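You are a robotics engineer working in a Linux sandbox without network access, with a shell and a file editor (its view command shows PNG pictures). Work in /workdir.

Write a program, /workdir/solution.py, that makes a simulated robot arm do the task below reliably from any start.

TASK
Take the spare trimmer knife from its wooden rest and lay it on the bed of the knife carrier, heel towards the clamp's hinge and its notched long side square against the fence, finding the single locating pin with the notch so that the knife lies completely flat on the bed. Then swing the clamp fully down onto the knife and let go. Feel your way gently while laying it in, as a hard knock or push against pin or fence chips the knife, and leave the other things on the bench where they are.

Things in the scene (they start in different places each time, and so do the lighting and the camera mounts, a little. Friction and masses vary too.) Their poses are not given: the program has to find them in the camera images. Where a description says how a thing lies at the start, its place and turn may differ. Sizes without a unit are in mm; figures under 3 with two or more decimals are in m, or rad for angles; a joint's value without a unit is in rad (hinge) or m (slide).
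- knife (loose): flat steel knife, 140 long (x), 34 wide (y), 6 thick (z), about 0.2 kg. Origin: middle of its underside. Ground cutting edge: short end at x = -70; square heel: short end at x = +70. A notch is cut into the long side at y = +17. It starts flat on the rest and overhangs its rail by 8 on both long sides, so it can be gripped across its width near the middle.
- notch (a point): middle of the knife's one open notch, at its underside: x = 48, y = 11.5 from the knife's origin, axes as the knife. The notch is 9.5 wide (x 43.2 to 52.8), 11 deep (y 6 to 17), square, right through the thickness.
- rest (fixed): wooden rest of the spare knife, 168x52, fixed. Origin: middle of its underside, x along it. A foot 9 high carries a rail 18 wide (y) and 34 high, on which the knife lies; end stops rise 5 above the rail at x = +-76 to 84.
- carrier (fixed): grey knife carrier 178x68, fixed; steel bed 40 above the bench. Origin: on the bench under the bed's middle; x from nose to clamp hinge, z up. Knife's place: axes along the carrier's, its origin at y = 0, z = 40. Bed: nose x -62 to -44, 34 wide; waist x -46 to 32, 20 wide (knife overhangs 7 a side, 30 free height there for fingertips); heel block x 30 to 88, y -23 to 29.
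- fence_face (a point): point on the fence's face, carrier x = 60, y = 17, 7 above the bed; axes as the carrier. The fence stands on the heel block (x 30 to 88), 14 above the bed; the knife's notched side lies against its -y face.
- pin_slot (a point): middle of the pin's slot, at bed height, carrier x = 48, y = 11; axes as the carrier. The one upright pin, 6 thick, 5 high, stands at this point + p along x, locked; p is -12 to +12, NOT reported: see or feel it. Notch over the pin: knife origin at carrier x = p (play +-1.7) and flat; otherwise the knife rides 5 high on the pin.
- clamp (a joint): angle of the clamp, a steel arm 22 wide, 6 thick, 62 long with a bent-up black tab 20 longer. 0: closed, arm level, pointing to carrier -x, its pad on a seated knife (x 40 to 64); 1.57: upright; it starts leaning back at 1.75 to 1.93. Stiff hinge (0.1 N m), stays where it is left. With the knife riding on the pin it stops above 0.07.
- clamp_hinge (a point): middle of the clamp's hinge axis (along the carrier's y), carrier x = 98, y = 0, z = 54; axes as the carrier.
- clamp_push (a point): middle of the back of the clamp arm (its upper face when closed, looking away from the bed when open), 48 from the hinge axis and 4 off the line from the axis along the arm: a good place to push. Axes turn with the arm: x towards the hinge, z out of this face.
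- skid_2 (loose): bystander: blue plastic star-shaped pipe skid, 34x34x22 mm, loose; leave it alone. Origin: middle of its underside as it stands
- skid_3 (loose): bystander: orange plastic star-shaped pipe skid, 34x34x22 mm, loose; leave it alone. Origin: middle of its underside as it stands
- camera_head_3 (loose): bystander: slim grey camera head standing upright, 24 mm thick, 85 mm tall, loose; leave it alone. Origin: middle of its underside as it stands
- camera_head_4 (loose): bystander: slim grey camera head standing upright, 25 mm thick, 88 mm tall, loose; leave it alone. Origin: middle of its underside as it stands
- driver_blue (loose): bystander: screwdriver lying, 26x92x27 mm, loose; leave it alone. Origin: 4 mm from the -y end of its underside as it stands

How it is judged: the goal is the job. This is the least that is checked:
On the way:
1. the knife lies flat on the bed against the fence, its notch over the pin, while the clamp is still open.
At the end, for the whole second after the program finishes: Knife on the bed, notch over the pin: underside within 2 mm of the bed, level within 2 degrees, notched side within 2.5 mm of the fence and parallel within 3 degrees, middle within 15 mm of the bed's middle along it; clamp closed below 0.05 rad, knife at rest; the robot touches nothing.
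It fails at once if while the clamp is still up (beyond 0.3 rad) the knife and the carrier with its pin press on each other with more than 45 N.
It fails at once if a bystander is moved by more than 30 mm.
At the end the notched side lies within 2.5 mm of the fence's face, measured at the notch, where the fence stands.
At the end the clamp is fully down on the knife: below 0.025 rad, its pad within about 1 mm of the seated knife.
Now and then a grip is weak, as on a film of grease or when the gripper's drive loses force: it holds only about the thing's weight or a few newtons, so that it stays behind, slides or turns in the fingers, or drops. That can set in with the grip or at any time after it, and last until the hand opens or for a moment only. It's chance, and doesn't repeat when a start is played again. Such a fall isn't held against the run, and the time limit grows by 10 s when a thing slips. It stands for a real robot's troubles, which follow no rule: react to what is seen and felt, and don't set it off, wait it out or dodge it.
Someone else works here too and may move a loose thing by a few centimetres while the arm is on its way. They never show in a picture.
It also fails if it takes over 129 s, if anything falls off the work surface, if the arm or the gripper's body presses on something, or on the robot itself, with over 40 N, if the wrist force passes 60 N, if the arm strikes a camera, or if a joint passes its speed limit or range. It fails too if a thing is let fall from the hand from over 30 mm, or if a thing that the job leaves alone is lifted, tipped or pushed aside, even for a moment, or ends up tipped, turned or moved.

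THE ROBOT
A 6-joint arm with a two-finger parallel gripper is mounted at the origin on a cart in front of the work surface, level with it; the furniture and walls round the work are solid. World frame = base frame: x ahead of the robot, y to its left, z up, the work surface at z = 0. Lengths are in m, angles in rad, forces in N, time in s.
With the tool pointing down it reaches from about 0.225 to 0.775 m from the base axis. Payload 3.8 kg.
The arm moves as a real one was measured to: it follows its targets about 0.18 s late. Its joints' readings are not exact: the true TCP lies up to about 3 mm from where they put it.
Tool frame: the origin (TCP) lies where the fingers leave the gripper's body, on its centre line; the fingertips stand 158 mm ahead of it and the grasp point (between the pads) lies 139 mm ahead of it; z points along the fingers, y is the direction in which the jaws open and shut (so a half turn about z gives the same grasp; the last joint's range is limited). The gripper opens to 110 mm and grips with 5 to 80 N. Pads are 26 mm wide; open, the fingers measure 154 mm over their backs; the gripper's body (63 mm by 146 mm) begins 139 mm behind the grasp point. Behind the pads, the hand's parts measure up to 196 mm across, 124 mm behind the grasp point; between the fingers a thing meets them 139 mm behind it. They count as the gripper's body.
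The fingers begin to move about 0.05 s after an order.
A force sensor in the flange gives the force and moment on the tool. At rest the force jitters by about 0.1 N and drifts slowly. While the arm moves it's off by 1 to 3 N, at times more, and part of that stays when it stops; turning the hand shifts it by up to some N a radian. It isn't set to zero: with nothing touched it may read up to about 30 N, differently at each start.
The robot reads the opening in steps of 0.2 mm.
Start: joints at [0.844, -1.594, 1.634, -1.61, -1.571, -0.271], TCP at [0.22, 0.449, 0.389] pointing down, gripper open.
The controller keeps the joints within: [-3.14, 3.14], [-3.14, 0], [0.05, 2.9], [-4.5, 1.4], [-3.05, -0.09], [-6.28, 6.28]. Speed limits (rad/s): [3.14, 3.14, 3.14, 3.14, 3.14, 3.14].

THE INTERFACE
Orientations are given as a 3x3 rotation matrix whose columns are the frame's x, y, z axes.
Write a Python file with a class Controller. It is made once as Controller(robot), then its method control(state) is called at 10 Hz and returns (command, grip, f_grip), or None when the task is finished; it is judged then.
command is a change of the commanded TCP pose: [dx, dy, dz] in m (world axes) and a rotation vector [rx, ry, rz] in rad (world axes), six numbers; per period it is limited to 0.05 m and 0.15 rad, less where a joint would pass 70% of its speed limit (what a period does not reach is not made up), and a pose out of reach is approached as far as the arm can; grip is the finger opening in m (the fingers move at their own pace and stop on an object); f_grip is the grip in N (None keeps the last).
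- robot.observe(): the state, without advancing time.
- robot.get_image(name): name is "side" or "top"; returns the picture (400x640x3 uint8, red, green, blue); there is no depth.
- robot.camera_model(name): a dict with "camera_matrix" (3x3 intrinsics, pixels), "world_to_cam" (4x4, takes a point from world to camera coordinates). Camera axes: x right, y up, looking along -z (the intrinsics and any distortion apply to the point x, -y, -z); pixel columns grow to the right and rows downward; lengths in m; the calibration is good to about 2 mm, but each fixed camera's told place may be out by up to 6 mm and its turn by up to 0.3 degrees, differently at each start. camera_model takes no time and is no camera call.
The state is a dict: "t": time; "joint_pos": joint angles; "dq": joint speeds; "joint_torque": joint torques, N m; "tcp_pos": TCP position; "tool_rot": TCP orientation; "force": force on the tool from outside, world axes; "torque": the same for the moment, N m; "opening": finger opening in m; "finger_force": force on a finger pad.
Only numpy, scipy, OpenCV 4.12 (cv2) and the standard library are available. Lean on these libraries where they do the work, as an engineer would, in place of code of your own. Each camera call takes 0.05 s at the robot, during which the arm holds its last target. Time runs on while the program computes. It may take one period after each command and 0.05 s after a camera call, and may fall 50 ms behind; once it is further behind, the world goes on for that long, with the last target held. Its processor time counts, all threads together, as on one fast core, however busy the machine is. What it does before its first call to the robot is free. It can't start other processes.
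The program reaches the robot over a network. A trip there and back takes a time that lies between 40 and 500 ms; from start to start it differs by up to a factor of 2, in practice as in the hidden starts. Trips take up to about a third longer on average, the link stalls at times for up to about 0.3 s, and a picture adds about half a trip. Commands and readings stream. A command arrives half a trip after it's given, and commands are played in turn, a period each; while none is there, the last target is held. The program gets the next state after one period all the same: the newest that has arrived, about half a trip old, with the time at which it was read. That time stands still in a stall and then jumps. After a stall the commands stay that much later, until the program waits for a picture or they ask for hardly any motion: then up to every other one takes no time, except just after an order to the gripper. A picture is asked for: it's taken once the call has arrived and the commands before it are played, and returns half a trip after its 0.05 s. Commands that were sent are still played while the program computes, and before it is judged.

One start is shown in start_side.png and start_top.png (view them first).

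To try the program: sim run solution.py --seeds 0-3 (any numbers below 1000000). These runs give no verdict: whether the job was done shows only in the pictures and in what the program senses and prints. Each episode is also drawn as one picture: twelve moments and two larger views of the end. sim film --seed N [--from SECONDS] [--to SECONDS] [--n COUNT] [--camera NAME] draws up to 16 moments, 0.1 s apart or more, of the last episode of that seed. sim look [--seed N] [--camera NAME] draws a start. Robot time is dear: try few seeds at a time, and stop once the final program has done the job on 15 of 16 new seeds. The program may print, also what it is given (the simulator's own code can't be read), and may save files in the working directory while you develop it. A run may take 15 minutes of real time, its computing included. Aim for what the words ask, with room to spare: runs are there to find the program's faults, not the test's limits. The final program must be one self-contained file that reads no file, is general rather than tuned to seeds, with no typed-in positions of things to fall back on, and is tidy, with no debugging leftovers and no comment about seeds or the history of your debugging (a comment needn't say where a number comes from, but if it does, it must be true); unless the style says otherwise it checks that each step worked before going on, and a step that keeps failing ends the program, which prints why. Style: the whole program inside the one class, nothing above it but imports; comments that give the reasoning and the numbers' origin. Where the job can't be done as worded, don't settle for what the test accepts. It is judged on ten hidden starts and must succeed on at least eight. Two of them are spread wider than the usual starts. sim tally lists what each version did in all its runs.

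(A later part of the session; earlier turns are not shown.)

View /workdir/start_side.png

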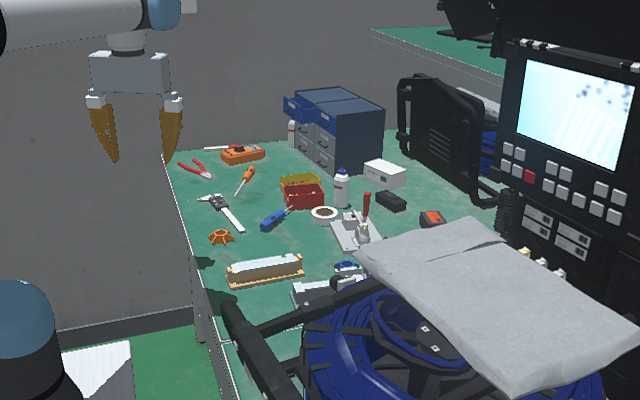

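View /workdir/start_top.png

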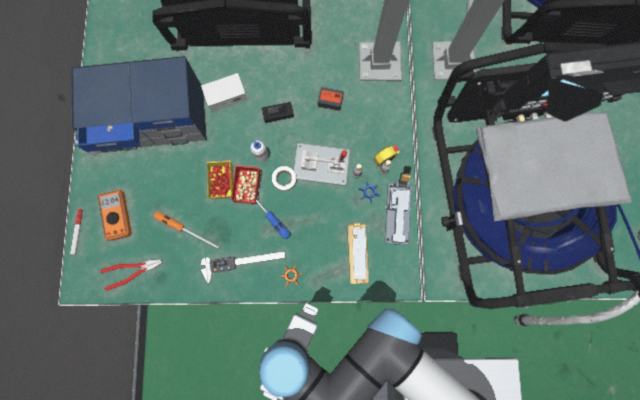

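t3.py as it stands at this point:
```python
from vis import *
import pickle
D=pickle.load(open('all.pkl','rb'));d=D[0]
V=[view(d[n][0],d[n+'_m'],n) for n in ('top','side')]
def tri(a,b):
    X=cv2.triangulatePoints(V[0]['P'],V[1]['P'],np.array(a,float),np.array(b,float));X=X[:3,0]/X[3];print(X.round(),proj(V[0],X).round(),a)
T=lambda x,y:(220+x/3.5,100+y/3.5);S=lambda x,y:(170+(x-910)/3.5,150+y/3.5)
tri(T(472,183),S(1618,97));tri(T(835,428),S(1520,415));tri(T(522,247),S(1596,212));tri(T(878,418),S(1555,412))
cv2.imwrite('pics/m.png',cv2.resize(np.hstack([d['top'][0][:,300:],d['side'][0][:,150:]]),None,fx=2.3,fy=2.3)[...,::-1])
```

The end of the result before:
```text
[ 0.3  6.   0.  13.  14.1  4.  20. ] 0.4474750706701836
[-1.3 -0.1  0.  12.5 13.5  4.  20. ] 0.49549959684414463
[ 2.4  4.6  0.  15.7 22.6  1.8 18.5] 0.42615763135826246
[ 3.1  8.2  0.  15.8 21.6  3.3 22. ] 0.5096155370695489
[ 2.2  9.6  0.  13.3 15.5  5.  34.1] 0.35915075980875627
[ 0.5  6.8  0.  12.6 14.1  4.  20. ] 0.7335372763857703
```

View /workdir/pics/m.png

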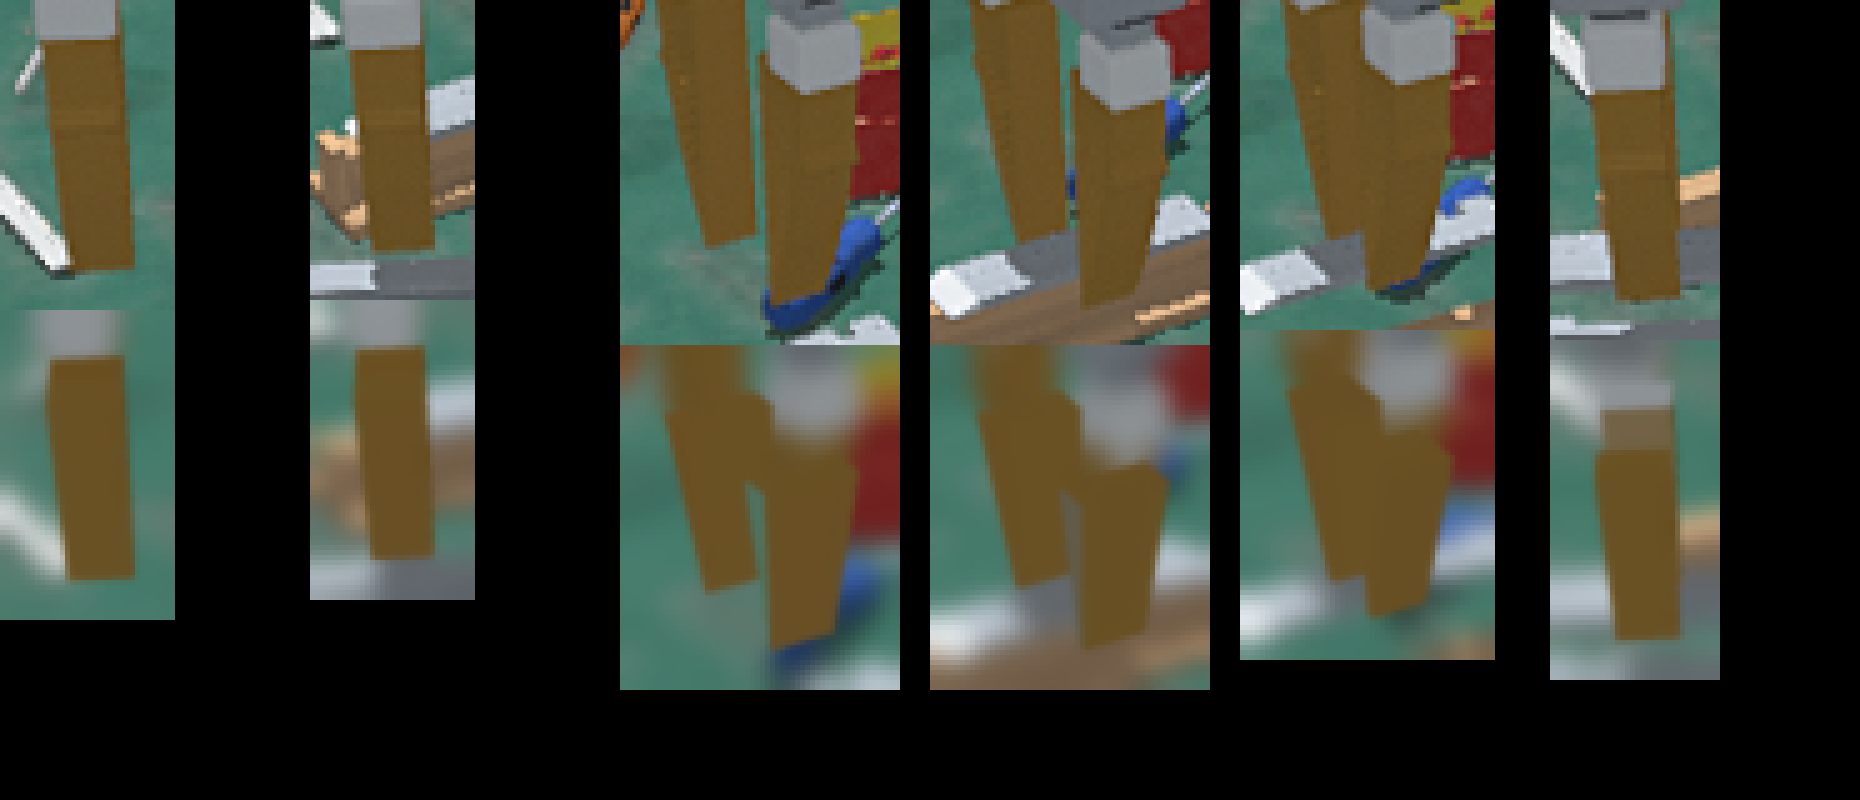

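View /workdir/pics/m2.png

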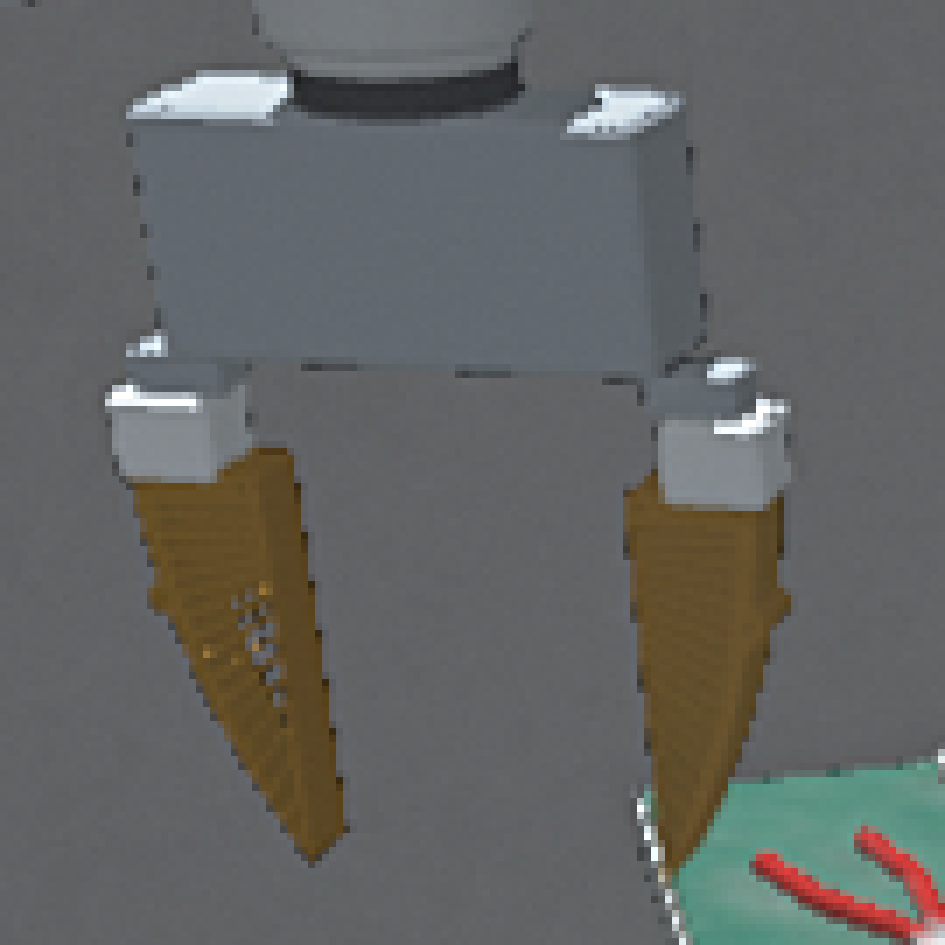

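```bash
cd /workdir; cat > part_vis.py <<'E'
    # ------------------------------------------------------------------ shapes
    # A shape is a list of (8 corners, material), painted in that order. Sizes are the task's;
    # those it leaves out (bevel, hinge block, tab, finger taper) were measured in the pictures.

    @staticmethod
    def box(x0, x1, y0, y1, z0, z1):
        return np.array([[x, y, z] for x in (x0, x1) for y in (y0, y1) for z in (z0, z1)], float)

    @staticmethod
    def put(pose, points):
        """Points of a frame at pose (x, y, z, yaw[, pitch, roll]), in the parent frame."""
        angles = np.r_[pose[3:], 0, 0][:3]
        return np.asarray(points) @ Rotation.from_euler("ZYX", angles).as_matrix().T + pose[:3]

    @staticmethod
    def local(pose, points):
        """The inverse of put."""
        angles = np.r_[pose[3:], 0, 0][:3]
        return (np.asarray(points) - pose[:3]) @ Rotation.from_euler("ZYX", angles).as_matrix()

    def posed(self, pose, shape):
        corners = self.put(pose, [part for part, _ in shape])
        return [(part, material) for part, (_, material) in zip(corners, shape)]

    def knife_shape(self, pose):
        bevel = self.box(-70, -56, -17, 17, 0, 6)
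        bevel[[1, 3], 2] = 1.5
        return self.posed(pose, [(self.box(43.2, 52.8, -17, 6, 0, 6), 0),
                                 (self.box(52.8, 70, -17, 17, 0, 6), 0),
                                 (self.box(-56, 43.2, -17, 17, 0, 6), 0), (bevel, 1)])

    def rest_shape(self, pose):
        return self.posed(pose, [(self.box(-84, 84, -26, 26, 0, 9), 2),
                                 (self.box(76, 84, -9, 9, 9, 39), 3),
                                 (self.box(-76, 76, -9, 9, 9, 34), 3),
                                 (self.box(-84, -76, -9, 9, 9, 39), 3)])

    def carrier_shape(self, pose, clamp, eye):
        box = self.box
        eye = self.local(pose, eye)
        blocks = [(box(-62, -44, -17, 17, 10, 40), 5), (box(-44, 30, -10, 10, 10, 40), 5),
                  (box(30, 88, -23, 29, 10, 40), 5), (box(88, 108, -21, 21, 10, 42), 6)]
        blocks.sort(key=lambda b: -max(b[0][0, 0] - eye[0], eye[0] - b[0][7, 0]))
        far_ear, near_ear = [(box(90, 106, 12, 19, 42, 62), 6),
                             (box(90, 106, -19, -12, 42, 62), 6)][::1 if eye[1] < 0 else -1]
        tab = self.put(np.array([-62, 0, 1, 0, 0.55]), box(-21, 0, -11, 11, -2.5, 2.5))
        arm = self.posed(np.array([98, 0, 54, 0, clamp]),
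                         [(tab, 7), (box(-62, 0, -11, 11, -2, 4), 8), (box(-58, -34, -11, 11, -8, -2), 9)])
        slot, fence = (box(32.5, 63.5, 9, 13, 40, 40.1), 10), (box(30, 88, 17, 28, 40, 54), 11)
        return self.posed(pose, [(box(-66, 112, -34, 34, 0, 10), 4), *blocks, far_ear, *arm,
                                 near_ear, slot, fence])

    def finger_shapes(self, pose, opening, eye):
        """The finger farther from the eye and the nearer one; the pose is that of their tips."""
        finger = self.box(-13, 13, 0, 1.5, 0, 80)
        finger[[3, 7], 1] = 34
        finger[:, 1] += opening / 2
        away = -np.sign(self.local(pose, eye)[1])
        return self.posed(pose, [(finger * [1, away, 1], 12), (finger * [1, -away, 1], 13)])

    # ------------------------------------------------------------------ vision

    def look(self, name):
        """A picture with its camera, the camera moved into the scene frame."""
        image = self.robot.get_image(name).astype(np.float32)
        model = self.robot.camera_model(name)
        turn, shift = model["world_to_cam"][:3, :3], model["world_to_cam"][:3, 3] * 1000
        return {"image": image, "eye": -turn.T @ shift - self.camera_shift[name],
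                "matrix": model["camera_matrix"] @ np.diag([1, -1, -1]) @ turn,
                "blur": 0.6 if name == "top" else 0.0}   # px; the top camera's pictures are soft

    @staticmethod
    def project(view, points):
        rays = (points - view["eye"]) @ view["matrix"].T
        return rays[..., :2] / rays[..., 2:]

    @staticmethod
    def unproject(view, pixel, z):
        ray = np.linalg.solve(view["matrix"], np.r_[pixel, 1])
        return view["eye"] + ray * (z - view["eye"][2]) / ray[2]

    def sample(self, view, points):
        """Colours at a two-dimensional array of points."""
        pixels = self.project(view, points).astype(np.float32)
        return cv2.remap(view["image"], pixels, None, cv2.INTER_LINEAR)

    def window(self, view, points, margin):
        """Corner and size of the part of the picture round the points."""
        pixels = self.project(view, np.reshape(points, (-1, 3)))
        limit = np.array(view["image"].shape[1::-1])
        corner = np.clip(pixels.min(0).astype(int) - margin, 0, limit - 2)
        return corner, np.clip(pixels.max(0).astype(int) + margin + 1, corner + 2, limit) - corner

    def paint(self, view, shape, corner, size):
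        """Which face is seen where (0: none), FINE times finer than the picture."""
        parts = np.array([part for part, _ in shape])
        faces = parts[:, self.FACES]
        middles = faces.mean(2)
        normals = np.cross(faces[:, :, 2] - faces[:, :, 0], faces[:, :, 3] - faces[:, :, 1])
        outward = (normals * (middles - parts.mean(1)[:, None])).sum(-1)
        facing = outward * (normals * (view["eye"] - middles)).sum(-1) > 0
        pixels = (self.project(view, faces) - corner + 0.5) * self.FINE - 0.5
        pixels = np.round(pixels * 16).astype(np.int32)
        labels = np.zeros(size[::-1] * self.FINE, np.uint8)
        for i, face in zip(*np.nonzero(facing)):
            cv2.fillConvexPoly(labels, pixels[i, face], int(shape[i][1] * 6 + face + 1), 8, 4)
        return labels

    @staticmethod
    def colour_in(labels, colours):
        painted = cv2.LUT(cv2.merge([labels] * colours.shape[2]), colours)
        size = np.array(labels.shape[::-1]) // Controller.FINE
        return cv2.resize(painted, size, interpolation=cv2.INTER_AREA).astype(np.float32)

    @staticmethod
    def edge_field(image):
        """Edge direction as a doubled angle, near unit length on any clear edge: light and
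        shadow change an edge's strength and sign, but not this."""
        image = cv2.GaussianBlur(image, (0, 0), 0.7)
        gx, gy = cv2.Sobel(image, -1, 1, 0) / 8, cv2.Sobel(image, -1, 0, 1) / 8
        strength = (gx * gx + gy * gy).mean(2) + 9
        return np.dstack([(gx * gx - gy * gy).mean(2), (2 * gx * gy).mean(2)]) / strength[..., None]

    def match(self, view, shape, radius, focus=None):
        """Best agreement (0 to 1) of the shape's edges with the picture's within radius pixels,
        and the move, level in the scene, that takes the shape there."""
        focus = np.reshape([part for part, _ in shape] if focus is None else focus, (-1, 3))
        corner, size = self.window(view, focus, 3)
        template = self.edge_field(self.colour_in(self.paint(view, shape, corner, size), self.PALETTE))
        start, extent = self.window(view, focus, 3 + radius)
        patch = view["image"][start[1]:start[1] + extent[1], start[0]:start[0] + extent[0]]
        scores = cv2.matchTemplate(self.edge_field(patch), template, cv2.TM_CCORR)
        _, best, _, at = cv2.minMaxLoc(scores / ((template ** 2).sum() + 1))
        middle = focus.mean(0)
        return best, self.unproject(view, self.project(view, middle) + start + at - corner, middle[2]) - middle

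    def fit(self, views, model, values, steps, blurs=(1.5, 1.5, 1, 1, 1, 0.6, 0.6, 0.6, 0.6), focus=None):
        """Gauss-Newton fit of model(values, eye) to the pictures, from blurred to sharp. A value
        with step 0 is held. Returns the values and the misfit that is left."""
        values, steps = np.array(values, float), np.array(steps, float)
        free = np.flatnonzero(steps)
        for blur in blurs:
            terms = [self.linearise(view, model, values, np.diag(steps)[free], blur, focus) for view in views]
            hessian, gradient, misfit = (sum(term) for term in zip(*terms))
            # Colours and pose are solved in turn, which makes the plain step fall short.
            change = 1.3 * np.linalg.solve(hessian + 100 * np.eye(len(free)), gradient)
            values[free] += steps[free] * np.clip(change, -3, 3)
        return values, misfit / len(views)

    def linearise(self, view, model, values, nudges, blur, focus):
        """Normal equations for one picture. Every face takes the colour that suits it best, the
        background is filled in from round the outline, and pixels that fit badly (shadows,
        things in front) get Cauchy weights."""
        def soften(image, sigma):
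            return cv2.GaussianBlur(image, (0, 0), sigma)

        shape = model(values, view["eye"])
        corner, size = self.window(view, [part for part, _ in shape] if focus is None else focus, 8)
        image = view["image"][corner[1]:corner[1] + size[1], corner[0]:corner[0] + size[0]]
        spread = np.hypot(blur, view["blur"])
        labels = self.paint(view, shape, corner, size)
        faces = np.union1d([0], np.flatnonzero(np.bincount(labels.ravel())))
        cover = np.dstack([cv2.resize((labels == face).astype(np.float32), size, interpolation=cv2.INTER_AREA)
                           for face in faces])
        inside = (cover[..., 0] < 0.99).astype(np.uint8)
        outside = 1 - cv2.dilate(inside, np.ones((3, 3))).astype(np.float32)
        ground = soften(image * outside[..., None], 2.5) / (soften(outside, 2.5)[..., None] + 1e-6)
        used = cv2.dilate(inside, np.ones((2 * int(blur) + 3,) * 2)) > 0
        if not used.any():
            raise RuntimeError("what I look for is outside the picture")
        cover = soften(cover, spread)[used]
        seen = soften(image, blur)[used] - cover[:, :1] * ground[used]
        cover, weight = cover[:, 1:], np.ones(len(seen))
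        for _ in range(3):
            colours = np.linalg.solve((cover.T * weight) @ cover + 0.05 * np.eye(len(faces) - 1),
                                      (cover.T * weight) @ seen + 0.05 * seen.mean(0)).clip(0, 255)
            residual = seen - cover @ colours
            error = (residual ** 2).mean(1)
            weight = 1 / (1 + error / max(3 * np.median(error), 25))
        table = np.zeros((256, 1, 4), np.uint8)
        table[0, 0, 3], table[faces[1:], 0, :3] = 255, colours.round()

        def drawn(trial):
            painted = self.colour_in(self.paint(view, model(trial, view["eye"]), corner, size), table)
            painted = soften(painted, spread)[used]
            return (painted[:, :3] + painted[:, 3:] / 255 * ground[used]).ravel()

        slopes = np.array([(drawn(values + nudge) - drawn(values - nudge)) / 2 for nudge in nudges])
        weighted = slopes * np.repeat(weight, 3)
        return weighted @ slopes.T, weighted @ residual.ravel(), np.log1p(error / 50).mean()

    def plan_view(self, top, z):
        """The top picture laid out on GRID at height z."""
        return self.sample(top, np.dstack([self.GRID, np.full(self.GRID.shape[:2], z)]))

    @staticmethod
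    def materials(image):
        """How grey (steel) and how orange (wood, brass) each pixel is, from colour ratios, which
        shadows leave alone. The bench is green."""
        red, green, blue = np.moveaxis(image, -1, 0)
        total = red + green + blue + 20
        bench = np.clip(((green - red) / total - 0.02) / 0.04, 0, 1)
        wood = np.clip(((red - blue) / total - 0.04) / 0.05, 0, 1)
        plastic = np.clip(((blue - red) / total - 0.08) / 0.05, 0, 1)
        return (1 - bench) * (1 - wood) * (1 - plastic) * np.clip((total - 120) / 50, 0, 1), wood

    def scan(self, maps, score, turn):
        """Best score and pose over GRID and over yaws within +-turn. score gets a function that
        gives the mean of a map over a rectangle (x0, x1, y0, y1) in the thing's frame."""
        cell = self.GRID[0, 1, 0] - self.GRID[0, 0, 0]
        rows, columns = self.GRID.shape[:2]
        side = int(np.hypot(rows, columns))
        best = (-np.inf, None)
        for yaw in np.arange(-turn, turn, np.radians(6)):
            warp = cv2.getRotationMatrix2D((columns / 2, rows / 2), np.degrees(yaw), 1)
            warp[:, 2] += (side - columns) / 2, (side - rows) / 2
            turned = [cv2.warpAffine(m.astype(np.float32), warp, (side, side)) for m in maps]

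            def mean(index, x0, x1, y0, y1):
                size = [2 * int(length / cell / 2) + 1 for length in (x1 - x0, y1 - y0)]
                return np.roll(cv2.blur(turned[index], size),
                               (-round((y0 + y1) / 2 / cell), -round((x0 + x1) / 2 / cell)), (0, 1))

            _, value, _, at = cv2.minMaxLoc(score(mean))
            if value > best[0]:
                place = self.GRID[0, 0] + cell * cv2.invertAffineTransform(warp) @ np.r_[at, 1]
                best = (value, np.r_[place, 0, yaw])
        return best

    def find_fixtures(self, top, side):
        """Carrier, clamp and rest from above; then the side camera is moved to agree."""
        maps = self.materials(self.plan_view(top, 20))
        # Carrier: a grey oblong with no grey beside it and the brass pad beyond one end.
        score, carrier = self.scan(maps, lambda mean: (
            mean(0, -66, 104, -32, 32) + 0.5 * mean(1, 100, 126, -18, 18) - 0.4 * (
                mean(0, -66, 104, 40, 52) + mean(0, -66, 104, -52, -40) + mean(0, -86, -72, -32, 32))), np.pi)
        if score < 0.6:
            raise RuntimeError("I can't find the carrier")
        # Rest: wood along the sides of an oblong that is all wood or knife, and none further out.
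        score, rest = self.scan([maps[1], maps[0] + maps[1]], lambda mean: (
            mean(1, -84, 84, -24, 24) + mean(0, -84, 84, 14, 28) + mean(0, -84, 84, -28, -14) - 0.4 * (
                mean(1, -84, 84, 32, 42) + mean(1, -84, 84, -42, -32)
                + mean(1, 90, 100, -24, 24) + mean(1, -100, -90, -24, 24))), np.pi / 2)
        if score < 1.0:
            raise RuntimeError("I can't find the rest")

        values, _ = self.fit([top], lambda v, eye: self.carrier_shape(v[:4], v[4], eye), [*carrier, 1.84],
                             [1, 1, 0, 0.015, 0.03], (2, 2, 1.5, 1.5, 1, 1, 1, 0.6, 0.6, 0.6, 0.6))
        self.carrier, self.clamp = values[:4], np.clip(values[4], 1.75, 1.93)
        values, _ = self.fit([top], lambda v, eye: self.rest_shape(v[:4]) + self.knife_shape(v[4:]),
                             [*rest, *rest + [0, 0, 34, 0]], [1, 1, 0, 0.015] * 2)
        self.rest = values[:4]

        shape = self.carrier_shape(self.carrier, self.clamp, side["eye"])
        score, move = self.match(side, shape, 14)
        if score < 0.2:
            raise RuntimeError("I can't make out the carrier from the side")
        values, _ = self.fit([side], lambda v, eye: self.carrier_shape(v, self.clamp, eye),
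                             self.carrier + np.r_[move, 0], [1, 1, 0, 0], (1, 1, 0.6, 0.6, 0.6))
        self.camera_shift["side"] = values[:3] - self.carrier[:3]
        side["eye"] = side["eye"] - self.camera_shift["side"]

    def find_pin(self, side):
        """First guess at the pin's place: from the side it is a bright break in the dark slot."""
        along = np.arange(-15, 15.1, 0.5)
        points = np.stack(np.broadcast_arrays(48 + along, np.arange(8, 14.1)[:, None], 40.0), -1)
        slot = self.sample(side, self.put(self.carrier, points)).mean(2).mean(0)
        return along[6:-6][np.argmax(np.convolve(slot, np.hanning(13), "valid"))]

    def knife_on_rest(self, top):
        """The knife lies either way round; the notch and the bevel tell which."""
        fits = [self.fit([top], lambda v, eye: self.rest_shape(self.rest) + self.knife_shape(v),
                         self.rest + [0, 0, 34, turn], [1, 1, 0, 0.015]) for turn in (0, np.pi)]
        self.dbg = [f[1] for f in fits]
        return min(fits, key=lambda fit: fit[1])[0]
E
cat > head0.py <<'E'
import cv2
import numpy as np
from scipy.spatial.transform import Rotation
class Controller:
    FINE = 5
    FACES = np.array([[0, 1, 3, 2], [4, 6, 7, 5], [0, 4, 5, 1], [2, 3, 7, 6], [0, 2, 6, 4], [1, 5, 7, 3]])
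    PALETTE = np.random.default_rng(0).integers(0, 256, (256, 1, 3), dtype=np.uint8)
    GRID = np.dstack(np.meshgrid(np.arange(200.0, 800, 4), np.arange(-500.0, 700, 4)))
    def __init__(s,r): s.robot=r; s.camera_shift={'top':np.zeros(3),'side':np.zeros(3)}
E
cat head0.py part_vis.py > vtest.py
cat > t6.py <<'E'
from vtest import *
import pickle,time
cv2.setNumThreads(1)
np.set_printoptions(precision=1,suppress=True,linewidth=200)
D=pickle.load(open('all.pkl','rb'))
class R:
    def __init__(s,d):s.d=d
    def get_image(s,n):return s.d[n][0]
    def camera_model(s,n):return s.d[n+'_m']
T=[];k=[1,1,1,57.3]
for s in sorted(D):
    c=Controller(R(D[s]));top,side=c.look('top'),c.look('side');t=time.time()
    sc=[];o=c.scan;m=c.match
    c.scan=lambda *a:(r:=o(*a),sc.append(r[0]))[0]
    c.match=lambda *a:(r:=m(*a),sc.append(r[0]))[0]
    c.find_fixtures(top,side);t1=time.time()-t;p=c.find_pin(side);kn=c.knife_on_rest(top);t2=time.time()-t
    v,_=c.fit([side],lambda v,e:c.carrier_shape(v[:4],v[4],e),[*c.carrier,c.clamp],[1,1,0,.015,.03],[1,1,1,.6,.6,.6])
    ms,mv=m(side,c.knife_shape(kn),20)
    k2,_=c.fit([side],lambda v,e:c.rest_shape(c.rest)+c.knife_shape(v),kn,[1,1,0,.015])
    print(s,np.round(sc,2).tolist(),c.camera_shift['side'],'dyaw %.1f dcl %.2f'%((v[3]-c.carrier[3])*57.3,v[4]-c.clamp),p,c.local(c.rest,kn[:3]),'%.1f'%((kn[3]-c.rest[3])*57.3),np.round(c.dbg,2).tolist(),'%.2f'%ms,mv,(k2-kn)*k,'%.1f %.1f'%(t1,t2))
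    X=np.stack(np.broadcast_arrays(np.arange(24,94,.25)[None],11.,np.arange(68,28,-.25)[:,None]),-1)
    im=c.sample(side,c.put(c.carrier,X)).clip(0,255).astype(np.uint8);x=int((48+p-24)*4);cv2.line(im,(x,135),(x,160),(255,0,0),1);cv2.putText(im,str(s),(3,15),0,.5,(255,255,0));T.append(im)
T+=[T[0]*0]*2
cv2.imwrite('pics/m.png',np.vstack([np.hstack(T[i*7:i*7+7]) for i in range(4)])[...,::-1])
E
OMP_NUM_THREADS=1 python3 t6.py
```

View /workdir/pics/m.png

```text
0 [1.16, 2.1, 0.66] [-6.1 -3.8  0. ] dyaw -0.4 dcl -0.02 -12.0 [ 2.4  1.7 34. ] 2.6 [0.69, 0.81] 0.79 [0. 0. 0.] [-0.1  0.   0.   0.2] 1.6 2.0
1 [1.12, 2.16, 0.6] [  5.9 -15.6  -0. ] dyaw -0.2 dcl -0.04 8.5 [ 0.4 -0.2 34. ] -2.4 [0.9, 0.97] 0.56 [1.3 3.2 0. ] [-0.1  1.   0.  -1.1] 1.6 2.0
2 [1.13, 2.2, 0.58] [-1.3  2.8  0. ] dyaw -0.4 dcl -0.05 4.5 [ 1.6 -0.4 34. ] -0.8 [1.08, 1.2] 0.73 [-2.1  0.8  0. ] [-2.1 -1.7  0.  -0. ] 1.7 2.1
3 [1.15, 2.06, 0.62] [-5.8 -0.7 -0. ] dyaw -0.2 dcl -0.01 0.0 [ 7.1 11.7 34. ] 171.3 [2.51, 2.4] 0.23 [ 6.  -8.8 -0. ] [ 6.4  5.8  0.  -9.1] 1.6 2.0
4 [1.11, 2.03, 0.63] [-2.   9.1 -0. ] dyaw 0.1 dcl 0.01 -12.0 [ 0.6  1.6 34. ] -0.7 [0.32, 0.39] 0.76 [ 0. -0.  0.] [-1.4 -0.4  0.   0.2] 1.6 2.0
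5 [1.17, 2.09, 0.74] [-1.7  1.3 -0. ] dyaw 0.2 dcl 0.01 -1.5 [ 3.   0.3 34. ] -0.3 [0.56, 0.63] 0.85 [3.1 3.  0. ] [ 1.9  1.   0.  -0.3] 1.5 1.9
6 [1.12, 2.08, 0.56] [-3.9  3.8 -0. ] dyaw -0.4 dcl -0.01 -6.5 [-1.6 -2.1 34. ] -3.1 [0.33, 0.4] 0.72 [ 0. -0.  0.] [-0.9 -0.2  0.  -0.5] 1.6 1.9
7 [1.18, 2.1, 0.69] [-8.3 -9.2 -0. ] dyaw 0.1 dcl -0.07 7.0 [ 4.6 11.1 34. ] 171.4 [2.42, 2.36] 0.25 [ -0.  -36.4   0. ] [  6.7   9.2   0.  -12.3] 1.6 2.1
8 [1.17, 2.04, 0.67] [ 1.3  4.6 -0. ] dyaw -0.2 dcl -0.03 -6.5 [ 2.4  7.1 34. ] 182.1 [2.48, 2.46] 0.21 [  8.2 -10.5   0. ] [-0.1  2.6  0.   2.9] 1.7 2.2
9 [1.09, 2.1, 0.63] [-2.7 -2.7 -0. ] dyaw -0.3 dcl 0.04 -12.0 [-0.2 -0.3 34. ] -3.2 [0.66, 0.73] 0.73 [-0.  0.  0.] [ 0.7  0.2  0.  -0.5] 1.6 2.1
10 [1.11, 2.13, 0.59] [-4.   0.1  0. ] dyaw 0.0 dcl -0.02 6.5 [ 3.   0.6 34. ] 0.8 [0.69, 0.81] 0.74 [-0.  0.  0.] [ 1.   1.3  0.  -0.9] 1.1 1.4
11 [1.07, 2.32, 0.4] [-5.  -2.5 -0. ] dyaw 0.3 dcl -0.11 -5.0 [ 0.8 -0.9 34. ] 1.1 [0.71, 0.77] 0.76 [0. 0. 0.] [-1.3  0.1  0.  -0.7] 1.7 2.1
12 [1.18, 2.03, 0.57] [-0.1 -2.4 -0. ] dyaw -0.5 dcl -0.07 3.0 [-3.2  4.3 34. ] 184.2 [2.44, 2.4] 0.23 [10.7 -3.8  0. ] [ 4.3 -2.4  0.  -8.2] 1.5 1.9
13 [1.11, 2.12, 0.68] [-8.3 -0.4 -0. ] dyaw -0.2 dcl -0.02 -6.5 [ 3.1 -1.6 34. ] -2.9 [0.39, 0.48] 0.81 [1.2 3.8 0. ] [ 0.6  1.4  0.  -0.9] 1.6 2.0
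14 [1.11, 2.07, 0.58] [-2.   0.9  0. ] dyaw -1.9 dcl -0.01 4.0 [ 5.5  3.3 34. ] 11.7 [2.48, 2.54] 0.28 [-32.8 -68.7   0. ] [-5.9 -1.   0.  -0.4] 1.2 1.5
15 [0.99, 2.05, 0.53] [-3.7 -3.5 -0. ] dyaw 0.8 dcl -0.04 10.0 [ 7.4  2.8 34. ] 12.3 [2.31, 2.33] 0.26 [ -32.4 -111.1   -0. ] [-3.7  6.7  0.  -1.8] 1.1 1.4
16 [1.19, 2.06, 0.71] [ 0.3  0.1 -0. ] dyaw -0.1 dcl 0.01 -8.0 [ 9.6  9.  34. ] 171.8 [2.57, 2.47] 0.22 [ -18.1 -123.5    0. ] [ 2.8  7.6  0.  -5.1] 1.2 1.6
17 [1.12, 2.26, 0.62] [-1.8 -1.   0. ] dyaw -0.1 dcl -0.03 4.0 [-1.  -0.6 34. ] 0.8 [0.62, 0.68] 0.74 [ 0. -0.  0.] [-1.7 -0.3  0.   0.2] 1.3 1.6
18 [1.15, 2.11, 0.68] [-5.9 -2.  -0. ] dyaw 0.4 dcl -0.01 9.0 [ 6.2  9.  34. ] 175.2 [2.43, 2.37] 0.26 [ -17.3 -106.5    0. ] [  3.6  -1.3   0.  -10. ] 1.1 1.4
19 [1.11, 2.13, 0.65] [-6.1  1.3  0. ] dyaw -0.2 dcl -0.04 3.0 [ 2.4  2.  34. ] -0.7 [0.49, 0.61] 0.80 [3.  2.7 0. ] [ 2.1  2.8  0.  -0.2] 1.6 2.0
20 [1.15, 2.11, 0.48] [-1.8  5.4  0. ] dyaw -0.1 dcl -0.05 -9.5 [-3.9  0.1 34. ] -8.2 [2.26, 2.27] 0.22 [-31.  -87.6   0. ] [-8.3 -6.8  0.  -1.4] 1.4 1.8
21 [1.16, 2.12, 0.68] [-2.8 -2.1 -0. ] dyaw 0.1 dcl -0.00 -6.0 [ 1.2 -1.6 34. ] 3.5 [0.97, 1.03] 0.54 [ 0. -0.  0.] [-0.1  1.1  0.  -0. ] 1.6 2.0
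22 [1.17, 2.03, 0.64] [-4.5 -3.3 -0. ] dyaw -0.5 dcl -0.10 7.0 [ 8.5 12.1 34. ] 168.5 [2.55, 2.47] 0.22 [ 5.9 -9.4  0. ] [ 3.8 11.8  0.  -4.3] 1.2 1.5
23 [1.17, 2.13, 0.49] [-3.2  0.3 -0. ] dyaw 0.5 dcl -0.02 0.5 [ 0.6 -0.8 34. ] -2.5 [0.84, 0.9] 0.68 [1.  3.7 0. ] [ 1.   2.   0.  -0.1] 1.0 1.3
24 [1.18, 2.21, 0.69] [-1.8  4.6 -0. ] dyaw 0.5 dcl -0.01 4.0 [ 3.1  1.3 34. ] 3.1 [0.37, 0.43] 0.63 [-22.1 -27.5   0. ] [4.6 3.5 0.  0.1] 1.0 1.3
25 [1.13, 2.17, 0.45] [-2.1 -3.4  0. ] dyaw 1.0 dcl -0.09 8.0 [-2.4  1.1 34. ] -1.2 [0.89, 0.94] 0.67 [1.1 4.1 0. ] [-0.2  1.1  0.   0.2] 1.3 1.7
```

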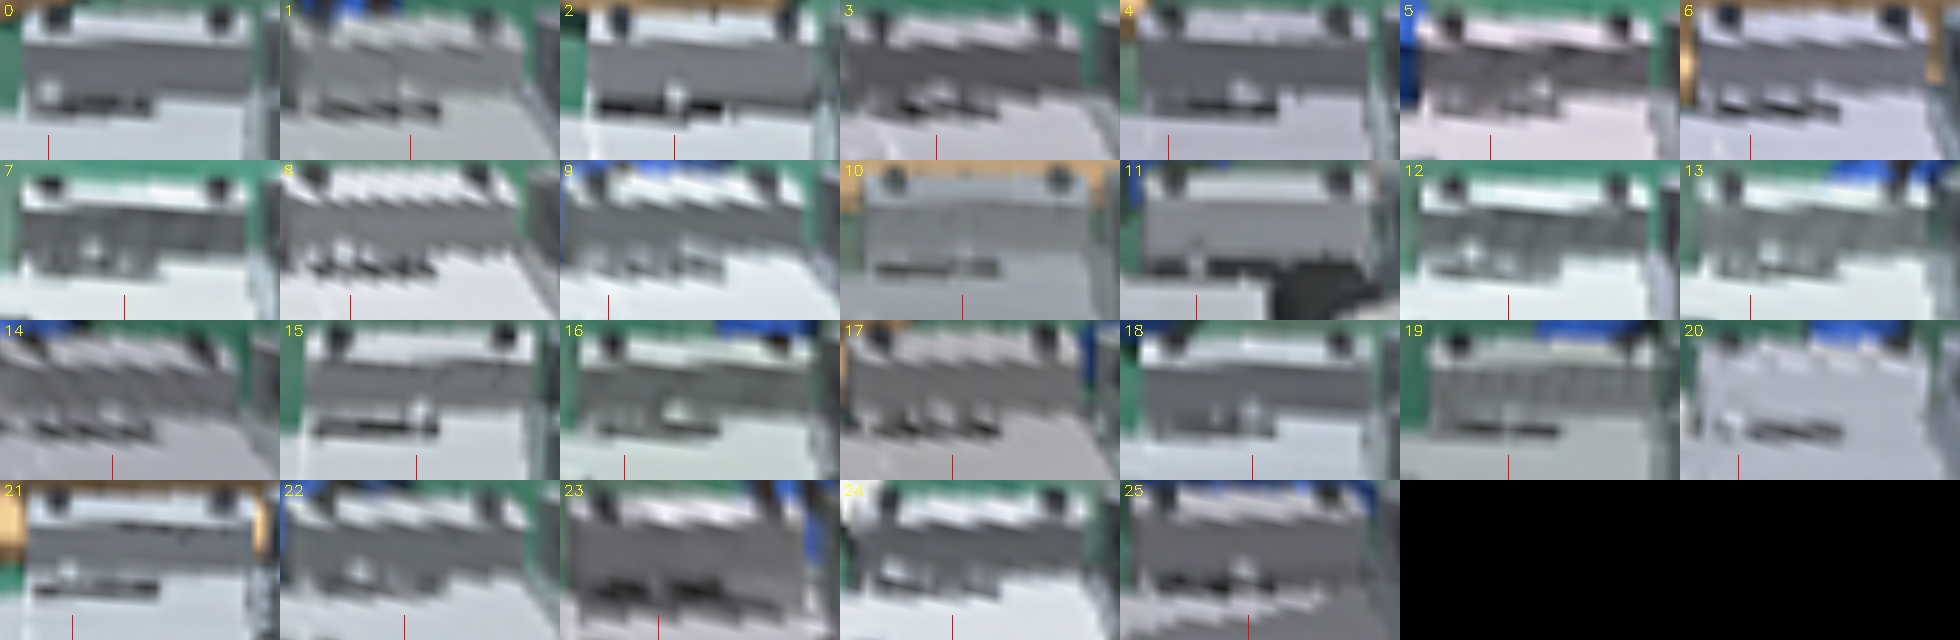

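```bash
cd /workdir; python3 - <<'E'
s=open('part_vis.py').read()
a=s.index("        # Rest: wood along");b=s.index("            raise RuntimeError(\"I can't find the rest")
s=s[:a]+'''        # Rest: the grey knife with wood round it, and neither of them further out.
        score, rest = self.scan([*maps, maps[0] + maps[1]], lambda mean: (
            np.minimum(mean(0, -64, 64, -10, 10), 3 * mean(1, -84, 84, -28, 28)) + mean(2, -84, 84, -24, 24)
            - 0.3 * (mean(2, -84, 84, 32, 42) + mean(2, -84, 84, -42, -32)
                     + mean(2, 90, 100, -24, 24) + mean(2, -100, -90, -24, 24))), np.pi / 2)
        if score < 1.2:
'''+s[b:]
a=s.index('        """First guess at the pin');b=s.index("    def knife_on_rest")
s=s[:a]+'''        """First guess at the pin's place. From the side it is a bright spot of some three pixels
        that breaks the dark slot and the foot of the fence."""
        along = np.arange(-15, 15.1, 0.5)
        points = np.stack(np.broadcast_arrays(48 + along, 11.0, np.arange(40, 47.1)[:, None]), -1)
        strip = self.sample(side, self.put(self.carrier, points)).mean(2)
        profile = np.average(strip, 0, [1, 1, 1, 2, 3, 3, 3, 2])
        return along[6:-6][np.argmax(np.convolve(profile, np.hanning(13), "valid"))]

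'''+s[b:]
s=s.replace('''self.carrier + np.r_[move, 0], [1, 1, 0, 0], (1, 1, 0.6, 0.6, 0.6))
''','''self.carrier + np.r_[move, 0], [1, 1, 0, 0.015], (1, 1, 1, 0.6, 0.6, 0.6))
        # Shadows turn each fit by up to a degree, and differently, so the two share the yaw.
        # They turn about the base plate's middle, 23 mm from the origin.
        yaw = (values[3] + self.carrier[3]) / 2
        for pose in (values, self.carrier):
            middle = self.put(pose, [23, 0, 0])
            pose[:] = *self.put(np.r_[middle, yaw], [-23, 0, 0]), yaw
''')
open('part_vis.py','w').write(s)
E
cat head0.py part_vis.py > vtest.py; OMP_NUM_THREADS=1 python3 t6.py
```

View /workdir/pics/m.png

```text
0 [1.16, 1.92, 0.66] [-6.1 -3.8  0. ] dyaw -0.2 dcl -0.02 -12.0 [ 2.4  1.7 34. ] 2.5 [0.69, 0.81] 0.79 [-0.  0.  0.] [-0.1  0.1  0.   0.2] 1.8 2.2
1 [1.12, 1.93, 0.6] [  6.  -15.5  -0. ] dyaw -0.2 dcl -0.04 8.0 [ 0.4 -0.2 34. ] -2.4 [0.9, 0.97] 0.56 [-0. -0.  0.] [-0.2  1.   0.  -1. ] 1.7 2.0
2 [1.13, 1.94, 0.58] [-1.3  2.7  0. ] dyaw -0.3 dcl -0.05 5.0 [ 1.6 -0.4 34. ] -0.8 [1.08, 1.2] 0.73 [-2.1  0.8  0. ] [-2.1 -1.6  0.  -0.1] 1.4 1.7
3 [1.15, 1.94, 0.62] [-5.7 -0.8 -0. ] dyaw -0.2 dcl -0.01 1.0 [-2.7  0.4 34. ] -0.7 [0.44, 0.5] 0.74 [3.2 2.9 0. ] [1.5 2.  0.  0.4] 1.1 1.3
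4 [1.11, 1.91, 0.63] [-2.1  9.1 -0. ] dyaw 0.1 dcl 0.01 6.5 [ 0.6  1.6 34. ] -0.7 [0.32, 0.39] 0.76 [ 0. -0.  0.] [-1.4 -0.5  0.   0.2] 1.3 1.5
5 [1.17, 1.93, 0.74] [-1.7  1.3 -0. ] dyaw 0.1 dcl 0.01 11.5 [ 2.9  0.3 34. ] -0.3 [0.56, 0.64] 0.85 [3.1 3.  0. ] [ 2.4  1.6  0.  -0.1] 1.1 1.4
6 [1.12, 1.95, 0.56] [-4.   3.8 -0. ] dyaw -0.2 dcl -0.01 12.0 [-1.6 -2.1 34. ] -3.1 [0.33, 0.4] 0.72 [ 0. -0.  0.] [-0.8 -0.2  0.  -0.5] 1.3 1.7
7 [1.18, 1.89, 0.69] [-8.4 -9.3 -0. ] dyaw -0.0 dcl -0.07 -1.0 [-0.3 -1.3 34. ] -1.6 [0.51, 0.66] 0.70 [ 2.1 -0.7  0. ] [ 0.1 -2.8  0.   0.2] 1.6 1.9
8 [1.17, 1.9, 0.67] [ 1.4  4.6 -0. ] dyaw -0.1 dcl -0.03 -8.0 [ 1.6 -1.6 34. ] -2.3 [0.46, 0.53] 0.76 [-2.1  0.9  0. ] [-2.4 -1.2  0.  -0.5] 1.3 1.6
9 [1.09, 1.94, 0.63] [-2.7 -2.7 -0. ] dyaw -0.0 dcl 0.04 8.5 [-0.2 -0.3 34. ] -3.2 [0.66, 0.73] 0.73 [-0. -0.  0.] [ 0.6  0.2  0.  -0.5] 1.2 1.5
10 [1.11, 1.94, 0.59] [-3.8  0.   0. ] dyaw -0.1 dcl -0.02 7.0 [ 3.   0.6 34. ] 0.8 [0.69, 0.81] 0.74 [ 0. -0.  0.] [ 0.8  1.3  0.  -0.8] 1.1 1.5
11 [1.07, 1.97, 0.4] [-5.  -2.4 -0. ] dyaw 0.1 dcl -0.11 -5.0 [ 0.9 -1.  34. ] 1.1 [0.69, 0.77] 0.76 [-2.3  0.8  0. ] [-1.6  0.   0.  -0.7] 1.5 1.8
12 [1.18, 1.9, 0.57] [ 0.1 -2.4 -0. ] dyaw -0.3 dcl -0.06 -6.5 [ 1.9 -2.4 34. ] -2.6 [0.43, 0.51] 0.76 [1.3 3.9 0. ] [ 0.7  0.3  0.  -0.4] 1.3 1.8
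13 [1.11, 1.95, 0.68] [-8.3 -0.4 -0. ] dyaw -0.1 dcl -0.02 -1.5 [ 3.1 -1.6 34. ] -2.9 [0.39, 0.48] 0.81 [1.2 3.8 0. ] [ 0.6  1.4  0.  -0.9] 1.8 2.2
14 [1.11, 1.89, 0.58] [-3.1  0.8  0. ] dyaw -1.0 dcl -0.00 5.0 [ 0.9  0.7 34. ] 1.3 [0.85, 1.03] 0.63 [5.2 2.3 0. ] [ 6.1  3.   0.  -0.7] 1.6 1.9
15 [0.99, 1.88, 0.53] [-3.6 -3.4 -0. ] dyaw 0.4 dcl -0.04 10.5 [ 3.1  0.7 34. ] 0.3 [0.53, 0.61] 0.76 [1.1 4.2 0. ] [-0.9  1.6  0.   0.4] 1.8 2.3
16 [1.19, 1.91, 0.71] [ 0.3  0.1 -0. ] dyaw -0.0 dcl 0.01 5.0 [ 2.  -1.5 34. ] -2.3 [0.71, 0.8] 0.71 [3.1 2.9 0. ] [2.5 1.2 0.  0.1] 1.2 1.5
17 [1.12, 1.93, 0.62] [-1.6 -0.9  0. ] dyaw -0.2 dcl -0.03 2.0 [-1.  -0.6 34. ] 0.8 [0.62, 0.68] 0.73 [0. 0. 0.] [-1.9 -0.3  0.   0.2] 1.2 1.5
18 [1.15, 1.93, 0.68] [-5.9 -1.9 -0. ] dyaw 0.2 dcl -0.01 9.0 [-1.7 -0.9 34. ] 2.2 [0.32, 0.49] 0.67 [1.2 3.7 0. ] [-0.4  1.3  0.   0.8] 1.1 1.4
19 [1.11, 1.94, 0.65] [-6.   1.3  0. ] dyaw -0.2 dcl -0.04 3.5 [ 2.4  2.  34. ] -0.7 [0.49, 0.61] 0.80 [3.  2.7 0. ] [ 2.1  2.8  0.  -0.2] 1.2 1.5
20 [1.15, 1.88, 0.48] [-1.8  5.5  0. ] dyaw -0.3 dcl -0.05 -10.5 [ 0.8  0.6 34. ] -1.3 [0.74, 0.89] 0.70 [ 2.  -0.8  0. ] [ 2.2  0.9  0.  -0.3] 1.1 1.5
21 [1.16, 1.95, 0.68] [-2.8 -2.1 -0. ] dyaw 0.0 dcl -0.00 -7.0 [ 1.2 -1.6 34. ] 3.5 [0.97, 1.03] 0.54 [0. 0. 0.] [-0.2  1.1  0.  -0. ] 1.5 1.9
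22 [1.17, 1.87, 0.64] [-4.4 -3.3 -0. ] dyaw -0.3 dcl -0.10 -4.0 [ 0.5  0.3 34. ] -0.1 [0.31, 0.38] 0.72 [3.3 3.  0. ] [ 1.3  0.1  0.  -0.1] 1.7 2.1
23 [1.17, 1.92, 0.49] [-3.   0.3 -0. ] dyaw 0.2 dcl -0.02 -0.5 [ 0.6 -0.8 34. ] -2.5 [0.84, 0.9] 0.68 [1.  3.7 0. ] [ 0.8  2.   0.  -0.1] 1.2 1.6
24 [1.18, 1.96, 0.69] [-1.8  4.6 -0. ] dyaw 0.2 dcl -0.01 -10.5 [ 3.1  1.3 34. ] 3.1 [0.37, 0.43] 0.63 [-22.1 -27.5   0. ] [4.6 3.5 0.  0.1] 1.1 1.4
25 [1.13, 1.94, 0.45] [-1.8 -3.7  0. ] dyaw 0.2 dcl -0.09 7.5 [-2.4  1.1 34. ] -1.2 [0.89, 0.94] 0.67 [1.1 4.1 0. ] [-0.3  1.4  0.   0.2] 1.1 1.4
```

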